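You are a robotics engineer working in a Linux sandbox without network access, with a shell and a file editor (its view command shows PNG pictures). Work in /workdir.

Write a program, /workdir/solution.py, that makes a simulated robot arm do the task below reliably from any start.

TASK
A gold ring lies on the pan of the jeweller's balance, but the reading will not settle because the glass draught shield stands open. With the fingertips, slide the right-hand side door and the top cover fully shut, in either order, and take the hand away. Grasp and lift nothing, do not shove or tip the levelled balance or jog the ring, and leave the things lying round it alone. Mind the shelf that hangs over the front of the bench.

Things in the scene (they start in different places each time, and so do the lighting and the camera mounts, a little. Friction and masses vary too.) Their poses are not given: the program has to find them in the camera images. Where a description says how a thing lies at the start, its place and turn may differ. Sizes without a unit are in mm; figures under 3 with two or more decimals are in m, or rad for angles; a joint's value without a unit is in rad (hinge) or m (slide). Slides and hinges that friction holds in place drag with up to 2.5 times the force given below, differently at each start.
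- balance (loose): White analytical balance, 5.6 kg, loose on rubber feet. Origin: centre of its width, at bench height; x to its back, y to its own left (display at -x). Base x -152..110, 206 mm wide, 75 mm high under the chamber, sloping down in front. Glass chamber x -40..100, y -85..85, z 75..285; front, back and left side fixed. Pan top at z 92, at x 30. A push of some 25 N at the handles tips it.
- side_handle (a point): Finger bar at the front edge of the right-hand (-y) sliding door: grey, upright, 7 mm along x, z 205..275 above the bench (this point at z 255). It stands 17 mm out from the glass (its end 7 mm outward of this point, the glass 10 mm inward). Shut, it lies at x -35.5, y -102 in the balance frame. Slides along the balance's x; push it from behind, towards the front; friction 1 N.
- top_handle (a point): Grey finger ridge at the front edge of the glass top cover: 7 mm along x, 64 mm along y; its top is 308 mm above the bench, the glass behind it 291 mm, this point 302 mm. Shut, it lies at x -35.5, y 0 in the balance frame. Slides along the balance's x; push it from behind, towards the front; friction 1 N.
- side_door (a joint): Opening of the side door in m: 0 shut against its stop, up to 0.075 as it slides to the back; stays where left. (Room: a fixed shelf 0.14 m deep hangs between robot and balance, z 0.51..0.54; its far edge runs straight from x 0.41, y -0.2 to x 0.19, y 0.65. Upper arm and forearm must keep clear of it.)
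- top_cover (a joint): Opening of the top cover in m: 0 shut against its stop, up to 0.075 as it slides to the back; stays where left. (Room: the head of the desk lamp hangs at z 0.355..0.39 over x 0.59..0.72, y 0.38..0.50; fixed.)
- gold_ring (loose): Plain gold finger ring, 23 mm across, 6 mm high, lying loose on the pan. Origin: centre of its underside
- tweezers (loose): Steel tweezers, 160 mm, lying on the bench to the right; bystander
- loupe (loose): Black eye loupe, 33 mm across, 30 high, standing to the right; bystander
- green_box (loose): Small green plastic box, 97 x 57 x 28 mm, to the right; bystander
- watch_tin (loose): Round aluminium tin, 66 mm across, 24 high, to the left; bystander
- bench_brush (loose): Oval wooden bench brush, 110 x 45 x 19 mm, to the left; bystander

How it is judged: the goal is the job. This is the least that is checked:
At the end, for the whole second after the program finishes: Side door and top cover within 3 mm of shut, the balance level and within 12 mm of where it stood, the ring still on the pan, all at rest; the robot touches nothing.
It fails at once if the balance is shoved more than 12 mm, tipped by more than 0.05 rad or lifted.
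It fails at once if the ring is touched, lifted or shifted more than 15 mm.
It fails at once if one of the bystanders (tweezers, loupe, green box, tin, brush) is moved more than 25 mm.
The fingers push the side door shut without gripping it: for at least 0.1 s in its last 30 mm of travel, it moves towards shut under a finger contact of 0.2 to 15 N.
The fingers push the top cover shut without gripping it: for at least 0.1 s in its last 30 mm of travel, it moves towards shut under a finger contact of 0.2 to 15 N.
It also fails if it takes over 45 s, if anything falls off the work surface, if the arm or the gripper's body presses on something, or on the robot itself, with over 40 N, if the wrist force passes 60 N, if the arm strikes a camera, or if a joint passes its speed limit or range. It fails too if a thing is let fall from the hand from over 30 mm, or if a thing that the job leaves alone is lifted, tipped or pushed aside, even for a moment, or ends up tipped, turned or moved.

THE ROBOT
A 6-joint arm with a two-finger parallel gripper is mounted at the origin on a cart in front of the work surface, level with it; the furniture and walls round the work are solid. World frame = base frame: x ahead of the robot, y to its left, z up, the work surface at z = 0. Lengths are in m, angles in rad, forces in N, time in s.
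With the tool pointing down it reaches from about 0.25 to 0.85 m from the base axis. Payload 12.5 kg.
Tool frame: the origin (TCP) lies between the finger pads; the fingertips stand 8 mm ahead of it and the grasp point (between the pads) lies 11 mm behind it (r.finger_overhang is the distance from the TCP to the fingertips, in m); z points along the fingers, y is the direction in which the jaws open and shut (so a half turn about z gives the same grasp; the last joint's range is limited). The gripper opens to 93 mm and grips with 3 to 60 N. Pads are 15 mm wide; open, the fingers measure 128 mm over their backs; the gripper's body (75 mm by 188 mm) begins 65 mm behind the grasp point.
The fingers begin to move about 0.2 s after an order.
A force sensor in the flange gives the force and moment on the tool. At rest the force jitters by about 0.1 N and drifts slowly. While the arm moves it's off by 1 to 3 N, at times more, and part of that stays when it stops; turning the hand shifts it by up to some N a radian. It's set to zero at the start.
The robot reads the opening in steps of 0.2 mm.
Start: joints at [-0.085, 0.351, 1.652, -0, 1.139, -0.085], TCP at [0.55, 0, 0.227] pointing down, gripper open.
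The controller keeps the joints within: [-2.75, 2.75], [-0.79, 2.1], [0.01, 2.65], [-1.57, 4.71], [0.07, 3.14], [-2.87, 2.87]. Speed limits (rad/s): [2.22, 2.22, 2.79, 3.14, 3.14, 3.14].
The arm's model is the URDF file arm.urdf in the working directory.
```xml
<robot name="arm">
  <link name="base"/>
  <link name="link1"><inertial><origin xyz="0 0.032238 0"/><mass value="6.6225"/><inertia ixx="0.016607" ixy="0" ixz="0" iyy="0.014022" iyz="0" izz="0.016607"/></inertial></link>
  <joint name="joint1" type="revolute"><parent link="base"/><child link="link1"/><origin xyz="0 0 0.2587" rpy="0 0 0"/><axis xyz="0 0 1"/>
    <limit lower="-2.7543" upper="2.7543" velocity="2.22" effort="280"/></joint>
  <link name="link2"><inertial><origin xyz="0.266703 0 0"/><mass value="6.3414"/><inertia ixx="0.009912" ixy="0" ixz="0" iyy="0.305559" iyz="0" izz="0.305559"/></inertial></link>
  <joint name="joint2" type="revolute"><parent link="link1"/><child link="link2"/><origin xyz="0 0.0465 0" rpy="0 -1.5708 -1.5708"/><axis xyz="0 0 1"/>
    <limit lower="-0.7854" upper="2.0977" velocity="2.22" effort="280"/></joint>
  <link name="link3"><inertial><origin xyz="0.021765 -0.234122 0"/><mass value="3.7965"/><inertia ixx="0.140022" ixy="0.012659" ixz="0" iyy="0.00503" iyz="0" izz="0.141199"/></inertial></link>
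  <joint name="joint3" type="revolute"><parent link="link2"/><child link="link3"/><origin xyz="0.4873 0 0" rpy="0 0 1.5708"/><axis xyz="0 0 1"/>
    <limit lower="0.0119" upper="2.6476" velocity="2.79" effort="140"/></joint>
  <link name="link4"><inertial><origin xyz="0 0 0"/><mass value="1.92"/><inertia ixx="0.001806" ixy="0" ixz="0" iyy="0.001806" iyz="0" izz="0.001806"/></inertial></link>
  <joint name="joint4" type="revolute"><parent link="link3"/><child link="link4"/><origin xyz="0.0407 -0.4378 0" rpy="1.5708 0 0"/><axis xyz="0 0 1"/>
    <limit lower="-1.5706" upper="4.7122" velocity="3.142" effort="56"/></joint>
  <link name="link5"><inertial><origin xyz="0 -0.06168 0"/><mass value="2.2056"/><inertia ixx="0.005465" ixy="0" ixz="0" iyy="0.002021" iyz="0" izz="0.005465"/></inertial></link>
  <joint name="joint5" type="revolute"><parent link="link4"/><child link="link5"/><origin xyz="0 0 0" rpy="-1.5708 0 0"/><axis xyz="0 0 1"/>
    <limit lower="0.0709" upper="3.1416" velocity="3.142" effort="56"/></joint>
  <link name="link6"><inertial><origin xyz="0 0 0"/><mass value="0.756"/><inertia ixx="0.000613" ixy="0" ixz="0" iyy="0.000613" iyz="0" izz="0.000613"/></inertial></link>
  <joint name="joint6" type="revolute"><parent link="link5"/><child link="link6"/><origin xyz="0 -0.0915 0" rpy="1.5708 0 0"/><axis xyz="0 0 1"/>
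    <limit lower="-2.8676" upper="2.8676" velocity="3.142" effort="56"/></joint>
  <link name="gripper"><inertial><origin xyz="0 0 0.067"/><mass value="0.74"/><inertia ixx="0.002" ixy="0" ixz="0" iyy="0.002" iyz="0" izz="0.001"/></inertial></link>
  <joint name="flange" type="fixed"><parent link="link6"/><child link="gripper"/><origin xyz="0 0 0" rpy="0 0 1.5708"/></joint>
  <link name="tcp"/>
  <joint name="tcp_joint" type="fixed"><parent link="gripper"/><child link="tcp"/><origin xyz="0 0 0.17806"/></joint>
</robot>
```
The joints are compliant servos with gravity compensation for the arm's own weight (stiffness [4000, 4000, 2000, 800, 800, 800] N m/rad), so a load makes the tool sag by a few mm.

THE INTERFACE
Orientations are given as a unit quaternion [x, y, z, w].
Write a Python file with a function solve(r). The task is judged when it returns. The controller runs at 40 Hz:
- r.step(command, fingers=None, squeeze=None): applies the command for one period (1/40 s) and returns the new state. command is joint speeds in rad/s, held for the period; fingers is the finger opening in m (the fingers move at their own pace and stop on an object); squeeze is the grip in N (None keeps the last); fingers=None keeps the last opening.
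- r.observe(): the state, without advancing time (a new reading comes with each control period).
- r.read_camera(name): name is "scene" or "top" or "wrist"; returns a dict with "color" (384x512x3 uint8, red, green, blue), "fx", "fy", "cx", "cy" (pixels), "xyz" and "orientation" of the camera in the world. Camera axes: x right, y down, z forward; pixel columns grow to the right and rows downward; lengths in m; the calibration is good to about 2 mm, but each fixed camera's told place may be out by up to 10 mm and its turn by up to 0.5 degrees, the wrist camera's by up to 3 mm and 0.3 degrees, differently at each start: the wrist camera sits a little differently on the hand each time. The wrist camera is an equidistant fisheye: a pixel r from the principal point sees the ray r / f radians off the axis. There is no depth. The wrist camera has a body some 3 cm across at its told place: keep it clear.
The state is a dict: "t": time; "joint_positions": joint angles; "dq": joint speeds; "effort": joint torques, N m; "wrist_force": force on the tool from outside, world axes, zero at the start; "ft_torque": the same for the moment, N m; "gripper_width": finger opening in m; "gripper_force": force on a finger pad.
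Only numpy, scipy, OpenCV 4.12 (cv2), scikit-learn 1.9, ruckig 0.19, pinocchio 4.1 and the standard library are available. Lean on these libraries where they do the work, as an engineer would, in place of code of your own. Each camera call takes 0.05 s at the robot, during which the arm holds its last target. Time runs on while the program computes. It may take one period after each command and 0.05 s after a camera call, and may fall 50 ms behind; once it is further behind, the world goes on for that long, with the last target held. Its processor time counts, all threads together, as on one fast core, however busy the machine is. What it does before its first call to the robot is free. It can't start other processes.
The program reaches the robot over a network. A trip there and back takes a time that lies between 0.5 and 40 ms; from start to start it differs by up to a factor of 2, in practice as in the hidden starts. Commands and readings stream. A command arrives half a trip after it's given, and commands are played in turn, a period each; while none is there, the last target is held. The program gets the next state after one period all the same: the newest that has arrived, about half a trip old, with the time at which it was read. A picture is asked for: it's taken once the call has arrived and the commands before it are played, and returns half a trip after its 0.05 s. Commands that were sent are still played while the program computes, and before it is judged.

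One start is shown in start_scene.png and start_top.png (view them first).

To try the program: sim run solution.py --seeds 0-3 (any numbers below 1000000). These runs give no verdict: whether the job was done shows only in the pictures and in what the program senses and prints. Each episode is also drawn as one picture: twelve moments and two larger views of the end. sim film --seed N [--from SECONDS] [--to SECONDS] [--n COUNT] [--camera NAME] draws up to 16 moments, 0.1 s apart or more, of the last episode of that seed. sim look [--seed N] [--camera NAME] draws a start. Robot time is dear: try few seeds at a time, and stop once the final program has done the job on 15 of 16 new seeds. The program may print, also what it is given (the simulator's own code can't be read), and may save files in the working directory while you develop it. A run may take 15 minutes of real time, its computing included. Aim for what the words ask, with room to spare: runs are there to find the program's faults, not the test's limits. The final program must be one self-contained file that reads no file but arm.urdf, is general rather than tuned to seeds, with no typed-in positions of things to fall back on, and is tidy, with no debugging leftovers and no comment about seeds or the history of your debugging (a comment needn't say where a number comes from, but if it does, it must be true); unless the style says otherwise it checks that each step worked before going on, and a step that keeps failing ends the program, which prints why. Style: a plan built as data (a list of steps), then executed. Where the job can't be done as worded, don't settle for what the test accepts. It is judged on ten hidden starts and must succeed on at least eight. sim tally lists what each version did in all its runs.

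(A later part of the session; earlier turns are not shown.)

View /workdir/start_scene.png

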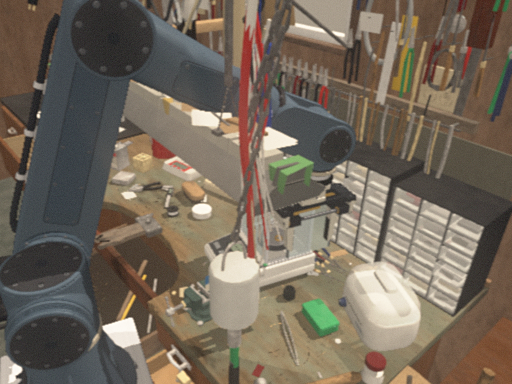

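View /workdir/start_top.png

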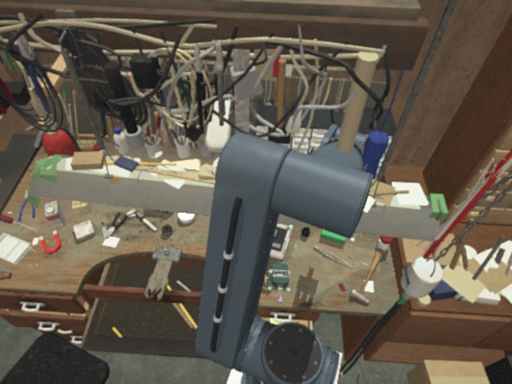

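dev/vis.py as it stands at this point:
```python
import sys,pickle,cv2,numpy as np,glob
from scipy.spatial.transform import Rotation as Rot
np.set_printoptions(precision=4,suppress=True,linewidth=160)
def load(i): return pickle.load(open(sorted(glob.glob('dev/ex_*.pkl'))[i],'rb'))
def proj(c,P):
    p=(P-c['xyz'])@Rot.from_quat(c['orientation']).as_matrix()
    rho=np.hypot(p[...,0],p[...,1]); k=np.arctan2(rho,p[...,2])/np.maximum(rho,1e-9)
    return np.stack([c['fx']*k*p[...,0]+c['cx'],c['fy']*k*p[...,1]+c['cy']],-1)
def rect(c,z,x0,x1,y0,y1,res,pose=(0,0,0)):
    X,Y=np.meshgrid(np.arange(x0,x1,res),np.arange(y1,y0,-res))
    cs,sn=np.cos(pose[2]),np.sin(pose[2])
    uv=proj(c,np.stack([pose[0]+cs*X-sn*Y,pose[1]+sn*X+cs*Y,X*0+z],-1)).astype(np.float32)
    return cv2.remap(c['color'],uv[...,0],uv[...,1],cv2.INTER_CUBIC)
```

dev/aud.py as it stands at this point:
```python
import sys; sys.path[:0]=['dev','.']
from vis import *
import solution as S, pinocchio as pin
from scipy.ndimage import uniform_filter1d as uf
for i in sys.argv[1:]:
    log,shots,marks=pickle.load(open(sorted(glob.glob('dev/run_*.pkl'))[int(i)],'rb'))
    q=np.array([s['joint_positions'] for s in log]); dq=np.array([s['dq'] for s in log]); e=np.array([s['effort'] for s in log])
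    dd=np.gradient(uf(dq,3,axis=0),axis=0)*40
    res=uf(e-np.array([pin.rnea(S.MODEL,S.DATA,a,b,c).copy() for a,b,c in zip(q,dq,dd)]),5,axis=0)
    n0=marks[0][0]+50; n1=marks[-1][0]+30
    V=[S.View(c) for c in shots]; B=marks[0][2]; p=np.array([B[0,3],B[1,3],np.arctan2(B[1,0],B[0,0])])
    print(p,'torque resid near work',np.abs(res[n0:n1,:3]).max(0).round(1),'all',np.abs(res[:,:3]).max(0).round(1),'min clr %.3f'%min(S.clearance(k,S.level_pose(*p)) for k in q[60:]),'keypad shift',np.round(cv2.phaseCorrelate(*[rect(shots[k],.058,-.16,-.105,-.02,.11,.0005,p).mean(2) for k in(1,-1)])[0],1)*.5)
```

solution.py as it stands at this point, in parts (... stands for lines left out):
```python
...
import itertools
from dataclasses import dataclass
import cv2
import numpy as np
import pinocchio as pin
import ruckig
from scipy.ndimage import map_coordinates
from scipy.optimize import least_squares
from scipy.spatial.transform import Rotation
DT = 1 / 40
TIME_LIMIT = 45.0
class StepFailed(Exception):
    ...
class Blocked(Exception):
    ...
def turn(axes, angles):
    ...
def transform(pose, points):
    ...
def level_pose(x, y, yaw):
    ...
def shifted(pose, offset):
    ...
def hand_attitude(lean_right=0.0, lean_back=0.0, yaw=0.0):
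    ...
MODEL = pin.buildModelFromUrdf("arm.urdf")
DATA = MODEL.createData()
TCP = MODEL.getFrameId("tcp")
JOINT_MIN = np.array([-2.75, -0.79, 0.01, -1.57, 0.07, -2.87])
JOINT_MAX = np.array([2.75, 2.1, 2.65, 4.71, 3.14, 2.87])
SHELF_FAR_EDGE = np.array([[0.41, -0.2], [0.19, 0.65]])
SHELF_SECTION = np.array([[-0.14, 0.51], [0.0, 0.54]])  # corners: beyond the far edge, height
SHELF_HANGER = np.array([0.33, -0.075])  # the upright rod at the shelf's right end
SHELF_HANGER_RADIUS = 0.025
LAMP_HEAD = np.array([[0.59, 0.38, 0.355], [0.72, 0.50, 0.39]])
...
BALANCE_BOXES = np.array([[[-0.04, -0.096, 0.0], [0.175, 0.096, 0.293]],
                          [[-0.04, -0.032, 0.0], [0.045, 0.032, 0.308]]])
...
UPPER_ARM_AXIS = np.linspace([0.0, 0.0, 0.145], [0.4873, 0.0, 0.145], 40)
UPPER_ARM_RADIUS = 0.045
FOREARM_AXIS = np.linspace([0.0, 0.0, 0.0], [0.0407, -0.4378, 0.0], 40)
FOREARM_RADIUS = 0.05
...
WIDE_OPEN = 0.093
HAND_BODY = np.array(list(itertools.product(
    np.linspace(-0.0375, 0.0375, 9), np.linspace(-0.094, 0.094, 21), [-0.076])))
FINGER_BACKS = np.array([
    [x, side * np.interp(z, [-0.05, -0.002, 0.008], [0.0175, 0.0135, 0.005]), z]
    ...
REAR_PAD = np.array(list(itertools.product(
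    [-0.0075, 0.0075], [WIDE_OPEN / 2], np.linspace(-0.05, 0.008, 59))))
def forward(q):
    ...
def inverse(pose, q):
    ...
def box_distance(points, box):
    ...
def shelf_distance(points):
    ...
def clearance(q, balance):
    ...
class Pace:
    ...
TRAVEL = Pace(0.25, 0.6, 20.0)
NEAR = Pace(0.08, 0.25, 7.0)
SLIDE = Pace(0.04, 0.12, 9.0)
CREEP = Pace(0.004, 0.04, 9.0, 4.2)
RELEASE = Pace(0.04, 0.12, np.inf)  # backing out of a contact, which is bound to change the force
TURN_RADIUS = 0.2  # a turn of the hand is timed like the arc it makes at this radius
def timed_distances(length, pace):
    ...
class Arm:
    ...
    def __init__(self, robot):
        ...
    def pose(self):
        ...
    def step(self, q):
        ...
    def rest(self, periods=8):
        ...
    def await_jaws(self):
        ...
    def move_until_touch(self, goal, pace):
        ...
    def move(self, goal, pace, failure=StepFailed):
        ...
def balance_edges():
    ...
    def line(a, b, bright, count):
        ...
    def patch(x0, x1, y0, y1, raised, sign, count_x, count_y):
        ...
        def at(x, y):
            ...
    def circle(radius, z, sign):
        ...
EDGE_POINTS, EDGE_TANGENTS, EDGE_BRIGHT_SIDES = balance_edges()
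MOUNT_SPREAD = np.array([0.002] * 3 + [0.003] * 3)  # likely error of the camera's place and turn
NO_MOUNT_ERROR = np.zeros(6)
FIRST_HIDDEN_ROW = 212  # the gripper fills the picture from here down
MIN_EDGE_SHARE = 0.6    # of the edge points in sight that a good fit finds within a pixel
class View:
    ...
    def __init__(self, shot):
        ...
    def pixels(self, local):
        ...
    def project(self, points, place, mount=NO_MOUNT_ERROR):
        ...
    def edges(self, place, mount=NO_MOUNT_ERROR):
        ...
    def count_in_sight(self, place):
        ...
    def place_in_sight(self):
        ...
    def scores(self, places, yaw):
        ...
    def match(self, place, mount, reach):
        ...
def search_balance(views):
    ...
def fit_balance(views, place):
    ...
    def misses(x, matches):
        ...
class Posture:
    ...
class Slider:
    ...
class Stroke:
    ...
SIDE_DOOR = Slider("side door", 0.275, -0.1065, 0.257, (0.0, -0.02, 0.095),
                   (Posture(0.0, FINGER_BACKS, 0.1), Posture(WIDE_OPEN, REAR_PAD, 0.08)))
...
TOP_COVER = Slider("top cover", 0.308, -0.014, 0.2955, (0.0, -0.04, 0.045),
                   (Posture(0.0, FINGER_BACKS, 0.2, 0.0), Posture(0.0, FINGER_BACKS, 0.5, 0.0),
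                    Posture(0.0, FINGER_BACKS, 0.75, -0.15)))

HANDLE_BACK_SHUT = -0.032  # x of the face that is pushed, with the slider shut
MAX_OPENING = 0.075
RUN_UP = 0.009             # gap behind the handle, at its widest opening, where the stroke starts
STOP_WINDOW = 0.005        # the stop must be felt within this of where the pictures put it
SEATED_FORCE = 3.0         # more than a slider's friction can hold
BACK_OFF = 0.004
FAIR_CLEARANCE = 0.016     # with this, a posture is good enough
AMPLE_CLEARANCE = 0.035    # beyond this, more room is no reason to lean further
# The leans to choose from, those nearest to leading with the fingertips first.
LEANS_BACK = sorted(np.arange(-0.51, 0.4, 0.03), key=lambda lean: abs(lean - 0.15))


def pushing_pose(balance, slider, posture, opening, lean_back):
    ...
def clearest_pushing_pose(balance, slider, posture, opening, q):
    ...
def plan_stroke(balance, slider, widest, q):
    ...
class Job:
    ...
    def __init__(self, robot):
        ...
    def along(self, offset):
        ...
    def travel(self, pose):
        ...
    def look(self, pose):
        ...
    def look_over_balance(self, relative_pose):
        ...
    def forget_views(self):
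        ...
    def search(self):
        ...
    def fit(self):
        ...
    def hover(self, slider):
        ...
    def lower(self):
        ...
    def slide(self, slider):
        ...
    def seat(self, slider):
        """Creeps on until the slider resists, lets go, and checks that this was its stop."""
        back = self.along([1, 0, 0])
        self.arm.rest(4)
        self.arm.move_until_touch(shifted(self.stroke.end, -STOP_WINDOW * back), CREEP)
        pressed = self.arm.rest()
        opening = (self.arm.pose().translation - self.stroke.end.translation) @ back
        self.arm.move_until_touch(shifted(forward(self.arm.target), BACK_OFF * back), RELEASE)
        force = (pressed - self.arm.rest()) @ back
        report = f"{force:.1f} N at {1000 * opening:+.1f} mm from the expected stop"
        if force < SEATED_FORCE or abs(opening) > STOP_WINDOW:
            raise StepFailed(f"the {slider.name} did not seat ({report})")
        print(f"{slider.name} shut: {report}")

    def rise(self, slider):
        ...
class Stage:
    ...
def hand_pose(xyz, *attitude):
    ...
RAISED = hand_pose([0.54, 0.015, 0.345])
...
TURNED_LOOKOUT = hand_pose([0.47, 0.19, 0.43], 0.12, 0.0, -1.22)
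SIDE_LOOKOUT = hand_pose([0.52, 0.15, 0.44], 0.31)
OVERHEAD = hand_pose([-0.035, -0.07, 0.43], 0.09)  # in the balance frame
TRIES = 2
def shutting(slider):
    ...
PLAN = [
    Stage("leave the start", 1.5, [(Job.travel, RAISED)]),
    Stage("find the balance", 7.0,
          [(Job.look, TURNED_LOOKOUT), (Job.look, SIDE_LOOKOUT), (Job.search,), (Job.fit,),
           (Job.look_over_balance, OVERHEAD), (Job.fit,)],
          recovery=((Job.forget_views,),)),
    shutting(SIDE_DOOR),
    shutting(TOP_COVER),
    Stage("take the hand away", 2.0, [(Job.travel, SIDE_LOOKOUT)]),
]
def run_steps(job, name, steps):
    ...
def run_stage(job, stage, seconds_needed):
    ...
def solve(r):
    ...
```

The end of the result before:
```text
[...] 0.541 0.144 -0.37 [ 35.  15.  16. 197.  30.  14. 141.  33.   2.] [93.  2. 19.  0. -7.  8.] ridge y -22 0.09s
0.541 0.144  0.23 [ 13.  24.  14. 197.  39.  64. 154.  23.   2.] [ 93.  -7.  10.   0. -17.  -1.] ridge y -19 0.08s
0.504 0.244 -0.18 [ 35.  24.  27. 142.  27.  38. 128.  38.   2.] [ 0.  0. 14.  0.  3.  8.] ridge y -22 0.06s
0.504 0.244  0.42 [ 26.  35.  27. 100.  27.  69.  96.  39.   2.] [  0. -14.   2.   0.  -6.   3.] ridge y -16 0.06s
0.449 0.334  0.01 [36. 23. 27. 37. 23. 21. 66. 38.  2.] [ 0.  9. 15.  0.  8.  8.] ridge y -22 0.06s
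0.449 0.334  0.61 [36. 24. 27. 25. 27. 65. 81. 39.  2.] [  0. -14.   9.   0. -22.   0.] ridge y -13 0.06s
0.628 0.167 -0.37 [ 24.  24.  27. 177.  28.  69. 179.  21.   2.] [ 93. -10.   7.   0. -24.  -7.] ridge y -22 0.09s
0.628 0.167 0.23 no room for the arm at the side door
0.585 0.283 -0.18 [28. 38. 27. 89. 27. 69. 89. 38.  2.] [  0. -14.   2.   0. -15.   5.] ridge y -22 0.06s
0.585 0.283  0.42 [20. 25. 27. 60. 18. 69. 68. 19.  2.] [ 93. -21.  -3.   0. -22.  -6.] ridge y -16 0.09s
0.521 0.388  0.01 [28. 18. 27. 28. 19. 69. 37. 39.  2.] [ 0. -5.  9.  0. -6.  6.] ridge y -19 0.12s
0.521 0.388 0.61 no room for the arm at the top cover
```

```bash
cd /workdir; cat solution.py dev/tail.py > dev/logged.py; rm dev/run_*.pkl; sim run dev/logged.py --seeds 221,236,242; python3 - <<'E'
import sys; sys.path[:0]=['dev','.']
from vis import *
import solution as S, pinocchio as pin
from scipy.ndimage import uniform_filter1d as uf
rows=[]
for f in sorted(glob.glob('dev/run_*.pkl')):
    log,shots=pickle.load(open(f,'rb')); F=np.array([s['wrist_force'] for s in log])
    q=np.array([s['joint_positions'] for s in log]); dq=np.array([s['dq'] for s in log]); e=np.array([s['effort'] for s in log])
    dd=np.gradient(uf(dq,3,axis=0),axis=0)*40
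    res=uf(e-np.array([pin.rnea(S.MODEL,S.DATA,a,b,c).copy() for a,b,c in zip(q,dq,dd)]),5,axis=0)[:,:3]
    im=np.full((360,2048,3),255,np.uint8); sx=2048/len(log)
    for k in range(-6,11,2): cv2.line(im,(0,220-k*20),(2048,220-k*20),(220,220,220)); cv2.putText(im,str(k),(0,220-k*20),0,.4,0)
    for k,col in enumerate(((0,0,255),(0,160,0),(255,0,0))): cv2.polylines(im,[np.c_[np.arange(len(log))*sx,220-20*F[:,k]].astype(np.int32)],False,col,1,cv2.LINE_AA)
    cv2.polylines(im,[np.c_[np.arange(len(log))*sx,358-10*np.abs(res).max(1)].astype(np.int32)],False,(0,0,0),1,cv2.LINE_AA)
    rows+=[im,np.hstack([cv2.resize(c['color'][:220,128:448,::-1],(1024,704),interpolation=2)[::1] for c in (shots[1],shots[-1])])[:700]]
cv2.imwrite('dev/m.png',cv2.resize(np.vstack(rows),None,fx=.7,fy=.7,interpolation=cv2.INTER_AREA))
E
```

View /workdir/dev/m.png

```text
seed 221: ran (29.01 s, 1.18 s of it while the program computed)
  peaks (forces smoothed over 0.04 s; joint_speed as a share of its limit): {'wrist_N': 5.65, 'joint_speed': 0.52}
  printed:
    balance at x 0.5327, y 0.3610, yaw 0.538 (90% of its edges found in 2 views)
    balance at x 0.5327, y 0.3609, yaw 0.537 (89% of its edges found in 3 views)
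    side door: jaws at 0 mm, 17 mm of room
    side door shut: 4.6 N at +0.7 mm from the expected stop
    top cover: jaws at 0 mm, 18 mm of room
    top cover shut: 4.9 N at +1.3 mm from the expected stop
    done after 27.7 s
seed 236: ran (28.97 s, 0.94 s of it while the program computed)
  peaks (forces smoothed over 0.04 s; joint_speed as a share of its limit): {'wrist_N': 6.27, 'joint_speed': 0.52}
  printed:
    balance at x 0.5915, y 0.1678, yaw 0.191 (92% of its edges found in 2 views)
    balance at x 0.5915, y 0.1678, yaw 0.190 (93% of its edges found in 3 views)
    side door: jaws at 93 mm, 13 mm of room
    side door shut: 3.2 N at +0.2 mm from the expected stop
    top cover: jaws at 0 mm, 28 mm of room
    top cover shut: 5.7 N at +1.0 mm from the expected stop
    done after 27.6 s
seed 242: ran (28.71 s, 1.5 s of it while the program computed)
  peaks (forces smoothed over 0.04 s; joint_speed as a share of its limit): {'wrist_N': 5.19, 'joint_speed': 0.52}
  printed:
    balance at x 0.4983, y 0.2924, yaw 0.075 (88% of its edges found in 2 views)
    balance at x 0.4983, y 0.2924, yaw 0.076 (87% of its edges found in 3 views)
    side door: jaws at 0 mm, 33 mm of room
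    side door shut: 4.5 N at +0.9 mm from the expected stop
    top cover: jaws at 0 mm, 35 mm of room
    top cover shut: 5.1 N at +0.6 mm from the expected stop
    done after 27.4 s
seed 221 drawn, picture: /workdir/pics/film_23_221.png
seed 236 drawn, picture: /workdir/pics/film_23_236.png
seed 242 drawn, picture: /workdir/pics/film_23_242.png
3 run
```

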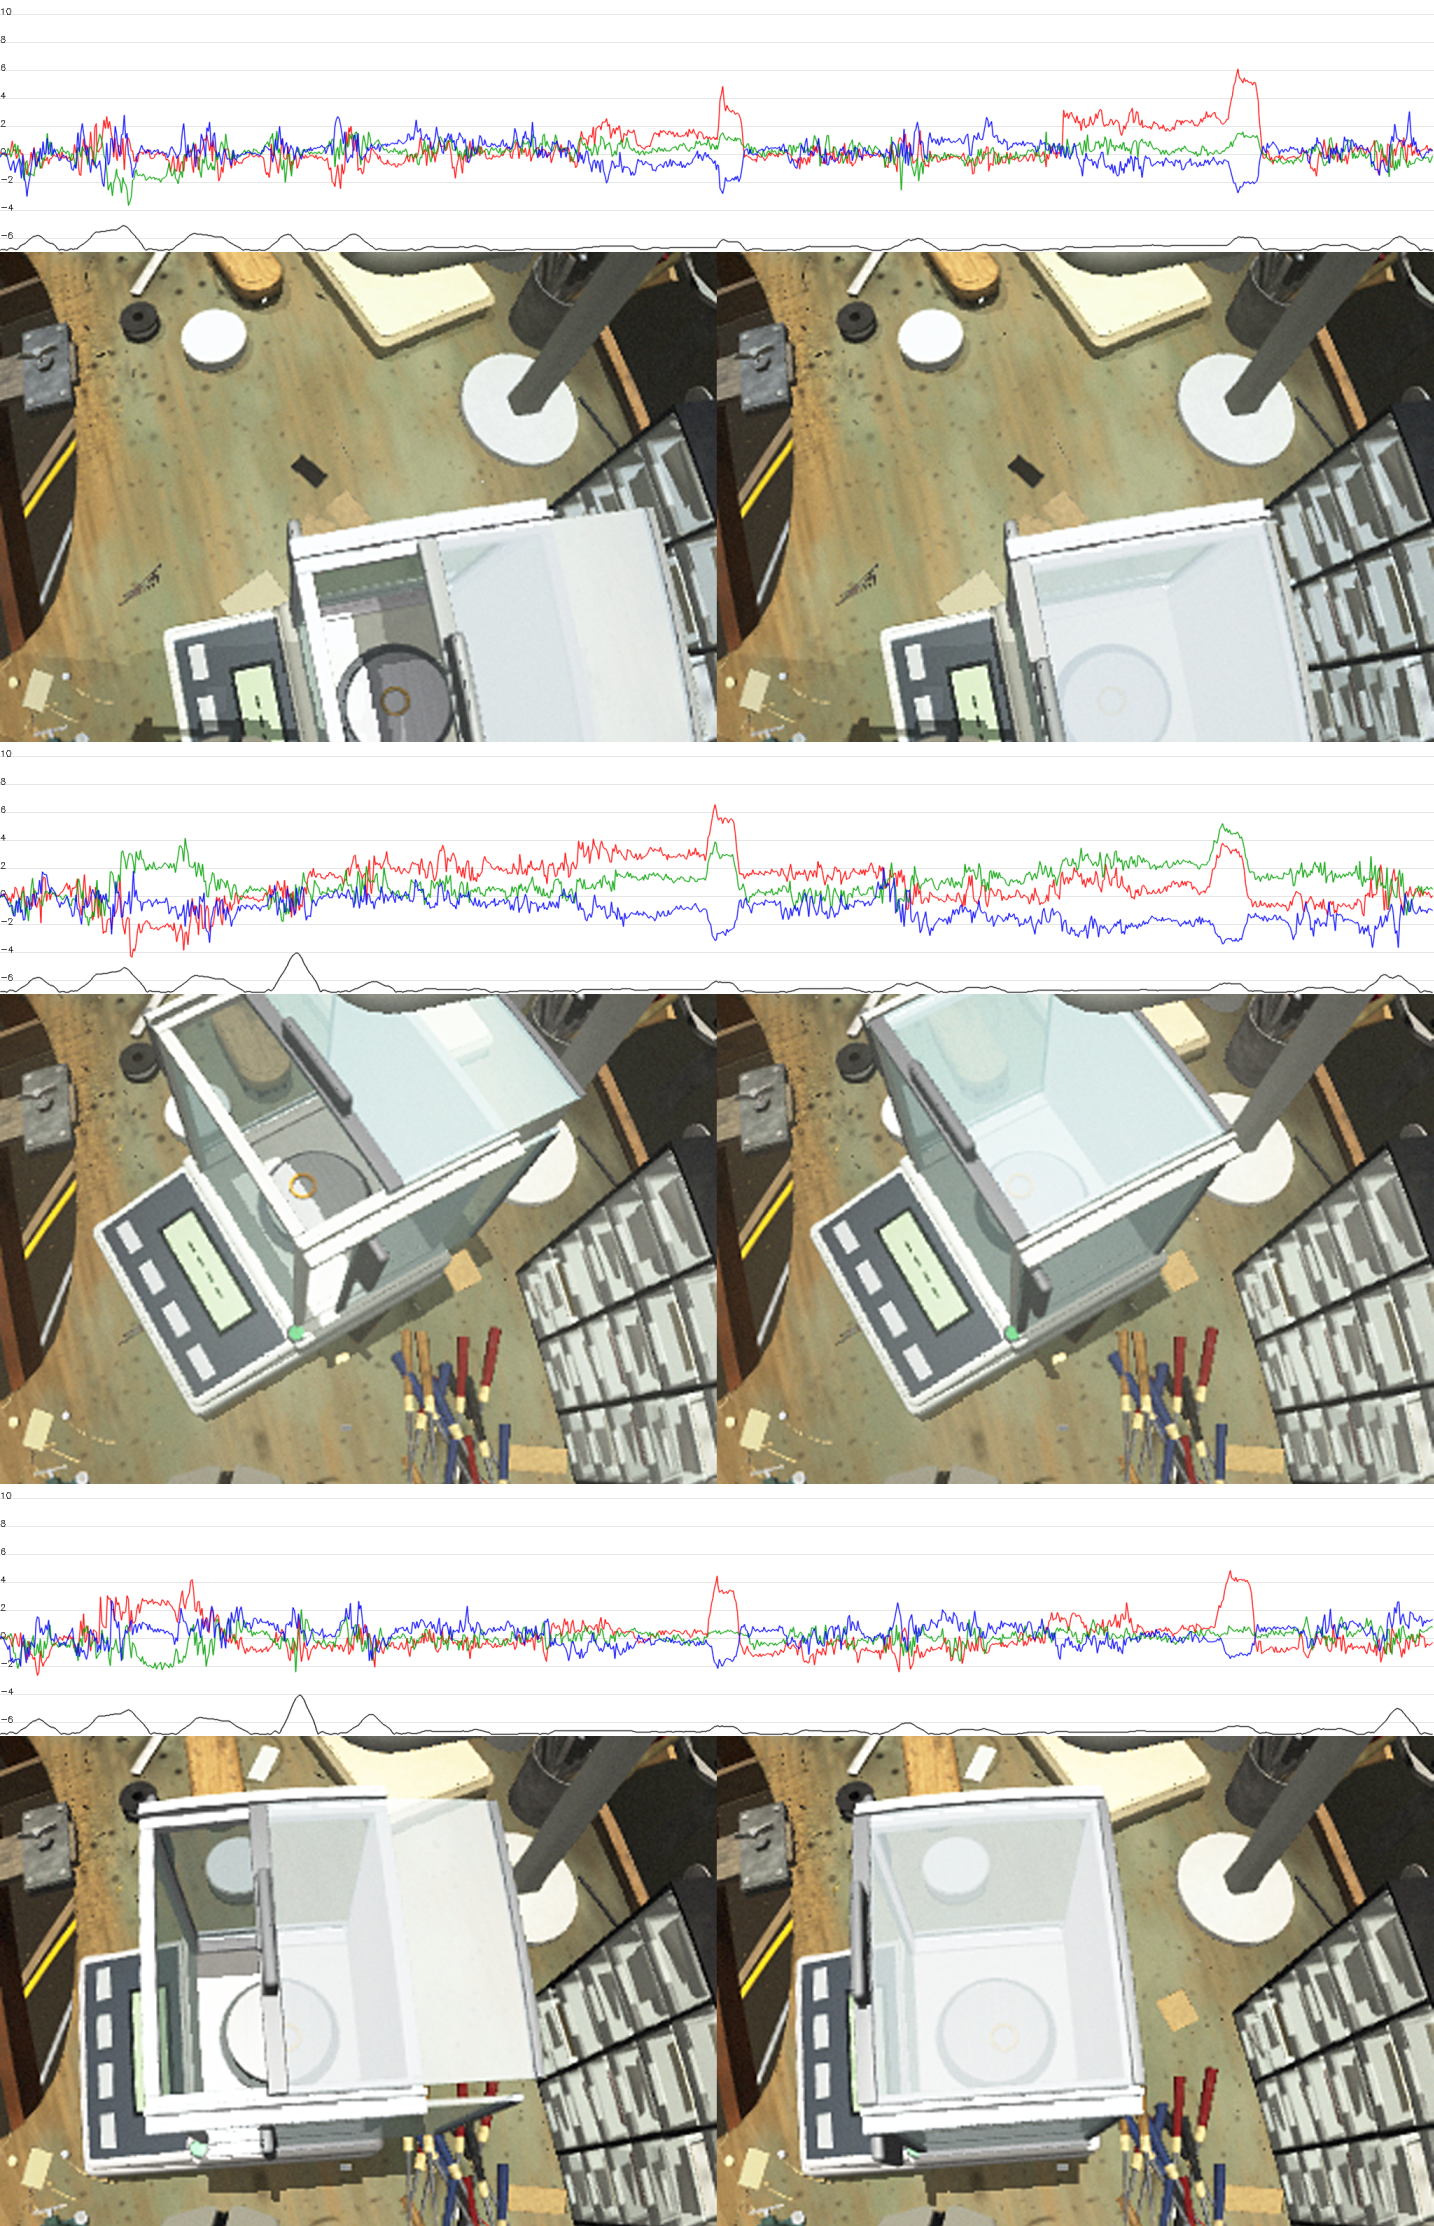

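```bash
cd /workdir; python3 - <<'E'
s=open('/workdir/solution.py').read()
def rep(a,b):
    global s
    assert s.count(a)==1,a
    s=s.replace(a,b)
rep("BACK_OFF = 0.004\n","PRESS = 0.00025            # after the first touch of the stop, to load it with a steady force\nBACK_OFF = 0.004\n")
rep('''CREEP)
        pressed =''','''CREEP)
        self.arm.rest(3)
        self.arm.move(shifted(forward(self.arm.target), -PRESS * back), CREEP_ON)
        pressed =''')
s=s.replace("self.arm.move(shifted(forward(self.arm.target), -PRESS * back), CREEP_ON)","self.arm.move_until_touch(shifted(forward(self.arm.target), -PRESS * back), CREEP)")
rep("        self.arm.rest(3)\n        self.arm.move_until_touch(shifted(forward","        self.arm.move_until_touch(shifted(forward")
rep("self.arm.move_until_touch(shifted(forward(self.arm.target), BACK_OFF * back), RELEASE)","self.arm.move(shifted(forward(self.arm.target), BACK_OFF * back), RELEASE)")
open('/workdir/solution.py','w').write(s)
E
cat solution.py - > dev/fault.py <<'E'

_seat=Job.seat; _n=[0]
def seat(job,slider):
    _seat(job,slider); _n[0]+=1
    if _n[0]==1: raise StepFailed('injected')
st=PLAN[2].steps; st[3]=(seat,SIDE_DOOR)
E
sim run dev/fault.py --seeds 236; cat solution.py
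```

```text
seed 236: ran (38.02 s, 0.94 s of it while the program computed)
  peaks (forces smoothed over 0.04 s; joint_speed as a share of its limit): {'wrist_N': 7.67, 'joint_speed': 0.52}
  printed:
    balance at x 0.5915, y 0.1678, yaw 0.191 (92% of its edges found in 2 views)
    balance at x 0.5915, y 0.1678, yaw 0.190 (93% of its edges found in 3 views)
    side door: jaws at 93 mm, 13 mm of room
    side door shut: 4.9 N at +0.2 mm from the expected stop
    shut the side door: injected
    side door: jaws at 0 mm, 18 mm of room
    side door shut: 5.5 N at +1.0 mm from the expected stop
    top cover: jaws at 0 mm, 28 mm of room
    top cover shut: 6.8 N at +0.9 mm from the expected stop
    done after 36.7 s
seed 236 drawn, picture: /workdir/pics/film_24_236.png
1 run
"""Slide the side door and the top cover of a jeweller's balance shut with the fingertips.

The balance is located by fitting a model of its edges to wrist-camera pictures. Each slider is
then pushed from behind its handle until the wrist force shows that it rests against its stop.
Lengths are in m, angles in rad and forces in N unless a comment says otherwise.
"""
import itertools
from dataclasses import dataclass

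import cv2
import numpy as np
import pinocchio as pin
import ruckig
from scipy.ndimage import map_coordinates
from scipy.optimize import least_squares
from scipy.spatial.transform import Rotation

DT = 1 / 40
TIME_LIMIT = 45.0


class StepFailed(Exception):
    """A step did not have the effect it should have."""


class Blocked(Exception):
    """The hand met something in what should be free air; the move must not be repeated."""


def turn(axes, angles):
    return Rotation.from_euler(axes, angles).as_matrix()


def transform(pose, points):
    return points @ pose.rotation.T + pose.translation


def level_pose(x, y, yaw):
    return pin.SE3(turn("z", yaw), np.array([x, y, 0.0]))


def shifted(pose, offset):
    return pin.SE3(pose.rotation, pose.translation + offset)


def hand_attitude(lean_right=0.0, lean_back=0.0, yaw=0.0):
    """Fingers down, jaws along x, camera on the left; then leant and turned by these angles."""
    down = np.array([[0.0, 1.0, 0.0], [1.0, 0.0, 0.0], [0.0, 0.0, -1.0]])
    return turn("xyz", [lean_right, lean_back, yaw]) @ down


# ---------------------------------------------------------------- kinematics and clearance

MODEL = pin.buildModelFromUrdf("arm.urdf")
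DATA = MODEL.createData()
TCP = MODEL.getFrameId("tcp")
JOINT_MIN = np.array([-2.75, -0.79, 0.01, -1.57, 0.07, -2.87])
JOINT_MAX = np.array([2.75, 2.1, 2.65, 4.71, 3.14, 2.87])

SHELF_FAR_EDGE = np.array([[0.41, -0.2], [0.19, 0.65]])
SHELF_SECTION = np.array([[-0.14, 0.51], [0.0, 0.54]])  # corners: beyond the far edge, height
SHELF_HANGER = np.array([0.33, -0.075])  # the upright rod at the shelf's right end
SHELF_HANGER_RADIUS = 0.025
LAMP_HEAD = np.array([[0.59, 0.38, 0.355], [0.72, 0.50, 0.39]])
# In the balance frame: the chamber and the top ridge, with all the room that they slide through.
BALANCE_BOXES = np.array([[[-0.04, -0.096, 0.0], [0.175, 0.096, 0.293]],
                          [[-0.04, -0.032, 0.0], [0.045, 0.032, 0.308]]])

# The links as capsules, in the frames of joints 2 and 3. The upper arm is set off to the left;
# its radius is such that the gap to the shelf is about nil in the start pose, which is tight.
UPPER_ARM_AXIS = np.linspace([0.0, 0.0, 0.145], [0.4873, 0.0, 0.145], 40)
UPPER_ARM_RADIUS = 0.045
FOREARM_AXIS = np.linspace([0.0, 0.0, 0.0], [0.0407, -0.4378, 0.0], 40)
FOREARM_RADIUS = 0.05

# In the tool frame: the underside of the gripper's body, the backs of the closed fingers,
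# and the inner face of the rear finger of the open hand.
WIDE_OPEN = 0.093
HAND_BODY = np.array(list(itertools.product(
    np.linspace(-0.0375, 0.0375, 9), np.linspace(-0.094, 0.094, 21), [-0.076])))
FINGER_BACKS = np.array([
    [x, side * np.interp(z, [-0.05, -0.002, 0.008], [0.0175, 0.0135, 0.005]), z]
    for x in (-0.0075, 0.0075) for side in (-1, 1) for z in np.linspace(-0.05, 0.008, 59)])
REAR_PAD = np.array(list(itertools.product(
    [-0.0075, 0.0075], [WIDE_OPEN / 2], np.linspace(-0.05, 0.008, 59))))


def forward(q):
    pin.framesForwardKinematics(MODEL, DATA, q)
    return DATA.oMf[TCP].copy()


def inverse(pose, q):
    """The joint angles near q that put the tool at the pose."""
    for _ in range(50):
        error = pin.log6(forward(q).actInv(pose)).vector
        if np.abs(error).max() < 1e-6:
            if np.all(q > JOINT_MIN) and np.all(q < JOINT_MAX):
                return q
            break
        dq = np.linalg.lstsq(pin.computeFrameJacobian(MODEL, DATA, q, TCP), error, rcond=1e-4)[0]
        q = q + dq * min(1.0, 0.3 / np.abs(dq).max())
    raise StepFailed(f"the hand cannot reach {pose.translation.round(3)}")


def box_distance(points, box):
    outside = np.maximum(0.0, np.maximum(box[0] - points, points - box[1]))
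    return np.linalg.norm(outside, axis=1).min()


def shelf_distance(points):
    along = SHELF_FAR_EDGE[1] - SHELF_FAR_EDGE[0]
    across = np.array([along[1], -along[0]]) / np.linalg.norm(along)
    beyond = (points[:, :2] - SHELF_FAR_EDGE[0]) @ across
    return box_distance(np.column_stack([beyond, points[:, 2]]), SHELF_SECTION)


def clearance(q, balance):
    """The least gap from the arm to the shelf, and from the hand to the lamp and the balance."""
    tool = forward(q)
    body = transform(tool, HAND_BODY)
    upper_arm = transform(DATA.oMi[2], UPPER_ARM_AXIS)
    forearm = transform(DATA.oMi[3], FOREARM_AXIS)
    to_hanger = np.linalg.norm(forearm[:, :2] - SHELF_HANGER, axis=1).min() - SHELF_HANGER_RADIUS
    return min(shelf_distance(upper_arm) - UPPER_ARM_RADIUS,
               min(shelf_distance(forearm), to_hanger) - FOREARM_RADIUS,
               box_distance(np.vstack([body, transform(tool, FINGER_BACKS)]), LAMP_HEAD),
               *(box_distance(transform(balance.inverse(), body), box) for box in BALANCE_BOXES))


# ---------------------------------------------------------------- motion

@dataclass(frozen=True)
class Pace:
    """Limits of a move: speed, acceleration, and the changes in wrist force that stop it."""
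    speed: float
    acceleration: float
    force: float                # in any direction
    resistance: float = np.inf  # against the motion


TRAVEL = Pace(0.25, 0.6, 20.0)
NEAR = Pace(0.08, 0.25, 7.0)
SLIDE = Pace(0.04, 0.12, 9.0)
CREEP = Pace(0.004, 0.04, 9.0, 4.2)
RELEASE = Pace(0.04, 0.12, np.inf)  # backing out of a contact, which is bound to change the force
TURN_RADIUS = 0.2  # a turn of the hand is timed like the arc it makes at this radius


def timed_distances(length, pace):
    """The distance gone after each period of a smooth move from rest to rest."""
    request = ruckig.InputParameter(1)
    request.target_position = [length]
    request.max_velocity = [pace.speed]
    request.max_acceleration = [pace.acceleration]
    request.max_jerk = [8 * pace.acceleration]
    trajectory = ruckig.Trajectory(1)
    ruckig.Ruckig(1).calculate(request, trajectory)
    times = np.arange(DT, trajectory.duration + DT, DT)
    return [trajectory.at_time(min(t, trajectory.duration))[0][0] for t in times]


class Arm:
    """Straight, force-guarded moves of the hand."""

    def __init__(self, robot):
        self.robot = robot
        self.state = robot.observe()
        self.target = np.array(self.state["joint_positions"])
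        self.jaws = 0.0

    def pose(self):
        return forward(np.array(self.state["joint_positions"]))

    def step(self, q):
        self.state = self.robot.step((q - self.target) / DT, fingers=self.jaws)
        self.target = q
        return np.array(self.state["wrist_force"])

    def rest(self, periods=8):
        """Holds still; returns the wrist force once it has settled."""
        forces = [self.step(self.target) for _ in range(periods)]
        return np.mean(forces[-3:], axis=0)

    def await_jaws(self):
        for _ in range(round(2.0 / DT)):
            if abs(self.state["gripper_width"] - self.jaws) < 0.001:
                return
            self.step(self.target)
        raise StepFailed(f"the jaws did not reach {1000 * self.jaws:.0f} mm")

    def move_until_touch(self, goal, pace):
        """Moves towards the goal; returns True if a force stopped the hand on the way."""
        start = forward(self.target)
        shift = goal.translation - start.translation
        twist = pin.log3(start.rotation.T @ goal.rotation)
        length = max(np.linalg.norm(shift), TURN_RADIUS * np.linalg.norm(twist), 1e-4)
        unloaded = previous = self.rest(3)
        for distance in timed_distances(length, pace):
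            share = distance / length
            pose = pin.SE3(start.rotation @ pin.exp3(share * twist),
                           start.translation + share * shift)
            force = self.step(inverse(pose, self.target))
            load = (force + previous) / 2 - unloaded
            if np.linalg.norm(load) > pace.force or -load @ shift / length > pace.resistance:
                return True
            previous = force
        return False

    def move(self, goal, pace, failure=StepFailed):
        """Moves to the goal; on meeting an obstacle, goes back to where it began and fails."""
        start = forward(self.target)
        if self.move_until_touch(goal, pace):
            place = self.pose().translation.round(3)
            self.move_until_touch(start, RELEASE)
            raise failure(f"the hand met an obstacle at {place}")


# ---------------------------------------------------------------- finding the balance

def balance_edges():
    """Points on the balance's clear edges, their tangents, and the way to their bright sides.

    The figures are mm in the balance frame, measured from wrist-camera pictures.
    """
    rows = []

    def line(a, b, bright, count):
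        a, b = np.array(a), np.array(b)
        for share in 0.08 + 0.84 * (np.arange(count) + 0.5) / count:
            rows.append([a + share * (b - a), (b - a) / np.linalg.norm(b - a), bright])

    def patch(x0, x1, y0, y1, raised, sign, count_x, count_y):
        """A bright (sign 1) or dark (sign -1) rectangle on the sloping front."""
        def at(x, y):
            return x, y, 61.7 + 0.21 * (x + 100) + raised
        line(at(x0, y0), at(x0, y1), (sign, 0, 0), count_y)
        line(at(x1, y0), at(x1, y1), (-sign, 0, 0), count_y)
        line(at(x0, y0), at(x1, y0), (0, sign, 0), count_x)
        line(at(x0, y1), at(x1, y1), (0, -sign, 0), count_x)

    def circle(radius, z, sign):
        """A bright or dark disc round the pan's axis."""
        for angle in np.linspace(0, 2 * np.pi, 24, endpoint=False):
            out = np.array([np.cos(angle), np.sin(angle), 0])
            rows.append([[30, 0, z] + radius * out, [-out[1], out[0], 0], -sign * out])

    patch(-141.0, -51.4, -88.7, 88.7, 0.0, -1, 8, 14)           # control panel
    patch(-94.0, -63.8, -51.9, 51.9, 2.4, 1, 4, 10)             # display
    for y in (-66, -22, 22, 66):                                # keys
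        patch(-128.5, -115.1, y - 14.9, y + 14.9, 1.4, 1, 1, 3)
    circle(41.6, 92.0, 1)                                       # pan
    circle(49.6, 78.0, -1)                                      # collar under the pan
    line((-39.8, -85, 284.1), (-39.8, 85, 284.1), (1, 0, 0), 20)    # front of the top frame
    line((-32.0, -75, 284.1), (-32.0, 75, 284.1), (-1, 0, 0), 12)
    for side in (-1, 1):                                        # its side rails
        line((-40, 95.7 * side, 284.8), (100, 95.7 * side, 284.8), (0, -side, 0), 20)
    rows = np.array(rows, dtype=float)
    return rows[:, 0] / 1000, rows[:, 1], rows[:, 2]


EDGE_POINTS, EDGE_TANGENTS, EDGE_BRIGHT_SIDES = balance_edges()
MOUNT_SPREAD = np.array([0.002] * 3 + [0.003] * 3)  # likely error of the camera's place and turn
NO_MOUNT_ERROR = np.zeros(6)
FIRST_HIDDEN_ROW = 212  # the gripper fills the picture from here down
MIN_EDGE_SHARE = 0.6    # of the edge points in sight that a good fit finds within a pixel


class View:
    """One picture from the fisheye wrist camera."""

    def __init__(self, shot):
        self.pose = pin.SE3(Rotation.from_quat(shot["orientation"]).as_matrix(),
                            np.array(shot["xyz"], dtype=float))
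        self.focal = np.array([shot["fx"], shot["fy"]], dtype=np.float32)
        self.centre = np.array([shot["cx"], shot["cy"]], dtype=np.float32)
        grey = shot["color"][:FIRST_HIDDEN_ROW].astype(np.float32).mean(axis=2)
        self.grey = cv2.GaussianBlur(grey, (0, 0), 0.7)
        # The gradient of the logarithm is much the same in light and in shadow.
        soft = cv2.GaussianBlur(np.log(self.grey + 15), (0, 0), 2.0)
        self.gradient = np.dstack(np.gradient(soft)[::-1])

    def pixels(self, local):
        """The pixels of points given in the camera's frame."""
        off_axis = np.maximum(np.hypot(local[..., 0], local[..., 1]), 1e-9)
        scale = np.arctan2(off_axis, local[..., 2]) / off_axis
        return local[..., :2] * scale[..., None] * self.focal + self.centre

    def project(self, points, place, mount=NO_MOUNT_ERROR):
        """The pixels of points of a balance that stands at place = (x, y, yaw)."""
        camera = self.pose * pin.SE3(pin.exp3(mount[3:]), mount[:3])
        return self.pixels(transform(camera.actInv(level_pose(*place)), points))

    def edges(self, place, mount=NO_MOUNT_ERROR):
        """The pixels of the model's edge points, and their normals from dark to bright."""
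        at = self.project(EDGE_POINTS, place, mount)
        along = self.project(EDGE_POINTS + 1e-3 * EDGE_TANGENTS, place, mount) - at
        bright = self.project(EDGE_POINTS + 1e-3 * EDGE_BRIGHT_SIDES, place, mount) - at
        normals = along[:, ::-1] * [-1, 1] / np.linalg.norm(along, axis=1, keepdims=True)
        return at, normals * np.sign(np.sum(normals * bright, axis=1, keepdims=True))

    def count_in_sight(self, place):
        at = self.project(EDGE_POINTS, place)
        return np.all((at >= 0) & (at < self.grey.shape[::-1]), axis=1).sum()

    def place_in_sight(self):
        """The (x, y) seen at half the chamber's height in the middle of the unhidden picture."""
        angle = (FIRST_HIDDEN_ROW / 2 - self.centre[1]) / self.focal[1]
        ray = self.pose.rotation @ [0.0, np.sin(angle), np.cos(angle)]
        return (self.pose.translation + ray * (0.18 - self.pose.translation[2]) / ray[2])[:2]

    def scores(self, places, yaw):
        """How well the model's edges suit the picture, for each (x, y) in places."""
        normals = self.edges((*places.mean(axis=0), yaw))[1][::2].astype(np.float32)
        points = transform(self.pose.actInv(level_pose(0, 0, yaw)), EDGE_POINTS[::2])
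        shifts = places @ self.pose.rotation[:2]
        at = self.pixels(points.astype(np.float32) + shifts.astype(np.float32)[:, None])
        gradient = cv2.remap(self.gradient, at, None, cv2.INTER_LINEAR)
        slope = gradient[..., 0] * normals[:, 0] + gradient[..., 1] * normals[:, 1]
        return np.clip(slope / 0.06, -1, 1).mean(axis=1)

    def match(self, place, mount, reach):
        """Finds edges within reach pixels of the model's: their indices, pixels and normals."""
        at, normals = self.edges(place, mount)
        offsets = np.arange(-reach - 0.5, reach + 0.51, 0.25)
        samples = at[:, None] + offsets[:, None] * normals[:, None]
        profile = map_coordinates(self.grey, [samples[..., 1], samples[..., 0]],
                                  order=1, cval=np.nan)
        rise = profile[:, 4:] - profile[:, :-4]
        best = rise.argmax(axis=1)
        found = np.flatnonzero((rise.max(axis=1) > 8) & (best > 0) & (best < rise.shape[1] - 1))
        return found, samples[found, best[found] + 2], normals[found]


def search_balance(views):
    """The best (x, y, yaw) on a grid over the part of the bench that the views show."""
    offsets = np.arange(-0.15, 0.151, 0.006)
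    middle = np.mean([view.place_in_sight() for view in views], axis=0)
    places = middle + np.array(list(itertools.product(offsets, offsets)))
    yaws = np.arctan2(middle[1], middle[0]) + np.arange(-1.0, 0.5, 0.04)  # display to the robot
    scores = np.array([sum(view.scores(places, yaw) for view in views) for yaw in yaws])
    best_yaw, best_place = np.unravel_index(scores.argmax(), scores.shape)
    return np.array([*places[best_place], yaws[best_yaw]])


def fit_balance(views, place):
    """Refines the balance's place together with the error of the camera's mount.

    Returns the place and the share of the edge points in sight that were found within a pixel.
    """
    def misses(x, matches):
        gaps = [np.sum((view.project(EDGE_POINTS[found], x[:3], x[3:]) - at) * normals, axis=1)
                for view, (found, at, normals) in zip(views, matches)]
        return np.concatenate([*gaps, x[3:] / MOUNT_SPREAD])

    x = np.concatenate([place, NO_MOUNT_ERROR])
    for reach in (5, 4, 3, 2, 1.5):
        matches = [view.match(x[:3], x[3:], reach) for view in views]
        fit = least_squares(misses, x, args=(matches,), loss="soft_l1", f_scale=0.4,
                            x_scale=0.002, max_nfev=15)
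        x = fit.x
    in_sight = max(sum(view.count_in_sight(x[:3]) for view in views), len(EDGE_POINTS))
    return x[:3], np.sum(np.abs(fit.fun[:-6]) < 1) / in_sight


# ---------------------------------------------------------------- pushing a slider

@dataclass(frozen=True)
class Posture:
    """A way to hold the hand for a push."""
    jaws: float
    pusher: np.ndarray       # the finger surface that meets the handle
    lean_right: float
    max_yaw: float = np.inf  # in the world; up to this the hand is square to the balance


@dataclass(frozen=True)
class Slider:
    """A sliding pane and how the hand meets its handle, in the balance frame."""
    name: str
    handle_top: float
    hand_y: float
    tip_z: float
    way_out: tuple   # from the line of the stroke to the free air over the balance
    postures: tuple  # in order of preference


@dataclass(frozen=True)
class Stroke:
    jaws: float
    start: pin.SE3
    end: pin.SE3  # with the slider shut
    clearance: float


# Pushing with one fingertip of the open hand keeps the wrist closer in, for a far balance.
SIDE_DOOR = Slider("side door", 0.275, -0.1065, 0.257, (0.0, -0.02, 0.095),
                   (Posture(0.0, FINGER_BACKS, 0.1), Posture(WIDE_OPEN, REAR_PAD, 0.08)))
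# Leaning and turning to the right keeps the hand's body from the lamp.
TOP_COVER = Slider("top cover", 0.308, -0.014, 0.2955, (0.0, -0.04, 0.045),
                   (Posture(0.0, FINGER_BACKS, 0.2, 0.0), Posture(0.0, FINGER_BACKS, 0.5, 0.0),
                    Posture(0.0, FINGER_BACKS, 0.75, -0.15)))

HANDLE_BACK_SHUT = -0.032  # x of the face that is pushed, with the slider shut
MAX_OPENING = 0.075
RUN_UP = 0.009             # gap behind the handle, at its widest opening, where the stroke starts
STOP_WINDOW = 0.005        # the stop must be felt within this of where the pictures put it
SEATED_FORCE = 3.0         # more than a slider's friction can hold
PRESS = 0.00025            # after the first touch of the stop, to load it with a steady force
BACK_OFF = 0.004
FAIR_CLEARANCE = 0.016     # with this, a posture is good enough
AMPLE_CLEARANCE = 0.035    # beyond this, more room is no reason to lean further
# The leans to choose from, those nearest to leading with the fingertips first.
LEANS_BACK = sorted(np.arange(-0.51, 0.4, 0.03), key=lambda lean: abs(lean - 0.15))


def pushing_pose(balance, slider, posture, opening, lean_back):
    """The tool pose in which the finger just touches the handle of a slider this far open."""
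    yaw = min(0.0, posture.max_yaw - pin.log3(balance.rotation)[2])
    attitude = hand_attitude(posture.lean_right, lean_back, yaw)
    pusher = posture.pusher @ attitude.T
    z = slider.tip_z - pusher[:, 2].min()
    lead = pusher[pusher[:, 2] + z <= slider.handle_top, 0].min()
    x = HANDLE_BACK_SHUT + opening - lead
    return balance * pin.SE3(attitude, np.array([x, slider.hand_y, z]))


def clearest_pushing_pose(balance, slider, posture, opening, q):
    """The pushing pose whose lean leaves the most room, on the way out too, and that room.

    A wrist too far out brings the upper arm to the shelf, one too far in the forearm.
    """
    way_out = balance.rotation @ slider.way_out
    poses = [pushing_pose(balance, slider, posture, opening, lean) for lean in LEANS_BACK]
    gaps = [min(clearance(inverse(pose, q), balance),
                clearance(inverse(shifted(pose, way_out), q), balance), AMPLE_CLEARANCE)
            for pose in poses]
    return poses[int(np.argmax(gaps))], max(gaps)


def plan_stroke(balance, slider, widest, q):
    """A stroke from behind the widest opening to shut, in the first posture with fair room."""
    strokes = []
    for posture in slider.postures:
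        start, start_gap = clearest_pushing_pose(balance, slider, posture, widest + RUN_UP, q)
        end, end_gap = clearest_pushing_pose(balance, slider, posture, 0.0, q)
        strokes.append(Stroke(posture.jaws, start, end, min(start_gap, end_gap)))
        if strokes[-1].clearance >= FAIR_CLEARANCE:
            break
    stroke = max(strokes, key=lambda candidate: candidate.clearance)
    if stroke.clearance <= 0:
        raise StepFailed(f"no room for the arm at the {slider.name}")
    return stroke


# ---------------------------------------------------------------- the steps

class Job:
    """What the steps share: the arm, the pictures, the balance's pose and the present stroke."""

    def __init__(self, robot):
        self.arm = Arm(robot)
        self.views = []
        self.place = self.balance = self.stroke = None
        self.widest = {slider.name: MAX_OPENING for slider in (SIDE_DOOR, TOP_COVER)}

    def along(self, offset):
        """An offset in the balance frame, in world axes."""
        return self.balance.rotation @ np.array(offset)

    def travel(self, pose):
        self.arm.move(pose, TRAVEL, Blocked)

    def look(self, pose):
        self.travel(pose)
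        self.arm.rest()
        self.views.append(View(self.arm.robot.read_camera("wrist")))

    def look_over_balance(self, relative_pose):
        self.look(self.balance * relative_pose)

    def forget_views(self):
        self.views = []

    def search(self):
        self.place = search_balance(self.views)

    def fit(self):
        self.place, share = fit_balance(self.views, self.place)
        if share < MIN_EDGE_SHARE:
            raise StepFailed(f"the balance was not recognised ({share:.0%} of its edges found)")
        self.balance = level_pose(*self.place)
        print("balance at x {:.4f}, y {:.4f}, yaw {:.3f}".format(*self.place),
              f"({share:.0%} of its edges found in {len(self.views)} views)")

    def hover(self, slider):
        """Lays out the stroke, sets the jaws for it and goes to the free air over its start."""
        self.stroke = plan_stroke(self.balance, slider, self.widest[slider.name], self.arm.target)
        print(f"{slider.name}: jaws at {1000 * self.stroke.jaws:.0f} mm, "
              f"{1000 * self.stroke.clearance:.0f} mm of room")
        self.arm.jaws = self.stroke.jaws
        self.travel(shifted(self.stroke.start, self.along(slider.way_out)))
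        self.arm.await_jaws()

    def lower(self):
        self.arm.move(self.stroke.start, NEAR)

    def slide(self, slider):
        """Pushes the handle, wherever it is met, to just short of the stop."""
        self.arm.move(shifted(self.stroke.end, self.along([STOP_WINDOW, 0, 0])), SLIDE)
        self.widest[slider.name] = 2 * STOP_WINDOW

    def seat(self, slider):
        """Creeps on until the slider resists, lets go, and checks that this was its stop."""
        back = self.along([1, 0, 0])
        self.arm.rest(4)
        self.arm.move_until_touch(shifted(self.stroke.end, -STOP_WINDOW * back), CREEP)
        self.arm.move_until_touch(shifted(forward(self.arm.target), -PRESS * back), CREEP)
        pressed = self.arm.rest()
        opening = (self.arm.pose().translation - self.stroke.end.translation) @ back
        self.arm.move(shifted(forward(self.arm.target), BACK_OFF * back), RELEASE)
        force = (pressed - self.arm.rest()) @ back
        report = f"{force:.1f} N at {1000 * opening:+.1f} mm from the expected stop"
        if force < SEATED_FORCE or abs(opening) > STOP_WINDOW:
            raise StepFailed(f"the {slider.name} did not seat ({report})")
        print(f"{slider.name} shut: {report}")

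    def rise(self, slider):
        """Takes the hand from wherever it is on the stroke to the free air."""
        here = forward(self.arm.target)
        if here.translation[2] < slider.tip_z + slider.way_out[2] / 2:
            self.arm.move(shifted(here, self.along(slider.way_out)), NEAR)


# ---------------------------------------------------------------- the plan

@dataclass(frozen=True)
class Stage:
    """Steps as (method of Job, arguments...), and the steps that recover from a failure."""
    name: str
    seconds: float  # about how long it takes
    steps: list
    recovery: tuple = ()


def hand_pose(xyz, *attitude):
    return pin.SE3(hand_attitude(*attitude), np.array(xyz))


# The first move goes up and a little to the left, which draws the upper arm from the shelf.
RAISED = hand_pose([0.54, 0.015, 0.345])
# Views of the bench between shelf and lamp; turning the hand shows up the camera's mount error.
TURNED_LOOKOUT = hand_pose([0.47, 0.19, 0.43], 0.12, 0.0, -1.22)
SIDE_LOOKOUT = hand_pose([0.52, 0.15, 0.44], 0.31)
OVERHEAD = hand_pose([-0.035, -0.07, 0.43], 0.09)  # in the balance frame
TRIES = 2


def shutting(slider):
    steps = [(Job.hover, slider), (Job.lower,), (Job.slide, slider), (Job.seat, slider),
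             (Job.rise, slider)]
    return Stage(f"shut the {slider.name}", 10.0, steps, recovery=((Job.rise, slider),))


PLAN = [
    Stage("leave the start", 1.5, [(Job.travel, RAISED)]),
    Stage("find the balance", 7.0,
          [(Job.look, TURNED_LOOKOUT), (Job.look, SIDE_LOOKOUT), (Job.search,), (Job.fit,),
           (Job.look_over_balance, OVERHEAD), (Job.fit,)],
          recovery=((Job.forget_views,),)),
    shutting(SIDE_DOOR),
    shutting(TOP_COVER),
    Stage("take the hand away", 2.0, [(Job.travel, SIDE_LOOKOUT)]),
]


def run_steps(job, name, steps):
    """Returns whether all the steps worked, and prints why if not."""
    try:
        for action, *arguments in steps:
            action(job, *arguments)
    except StepFailed as failure:
        print(f"{name}: {failure}")
        return False
    return True


def run_stage(job, stage, seconds_needed):
    """Runs a stage; after a failure, recovers and tries again while there is time."""
    for _ in range(TRIES):
        if run_steps(job, stage.name, stage.steps):
            return True
        if not run_steps(job, "recovery", stage.recovery):
            break
        if job.arm.state["t"] + seconds_needed > TIME_LIMIT:
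            print("no time is left for another try")
            break
    return False


def solve(r):
    job = Job(r)
    for index, stage in enumerate(PLAN):
        try:
            worked = run_stage(job, stage, sum(later.seconds for later in PLAN[index:]))
        except Blocked as obstacle:
            print(f"{stage.name}: {obstacle}")
            worked = False
        if not worked:
            print(f"gave up: could not {stage.name}")
            return
    job.arm.rest()
    print(f"done after {job.arm.state['t']:.1f} s")
```

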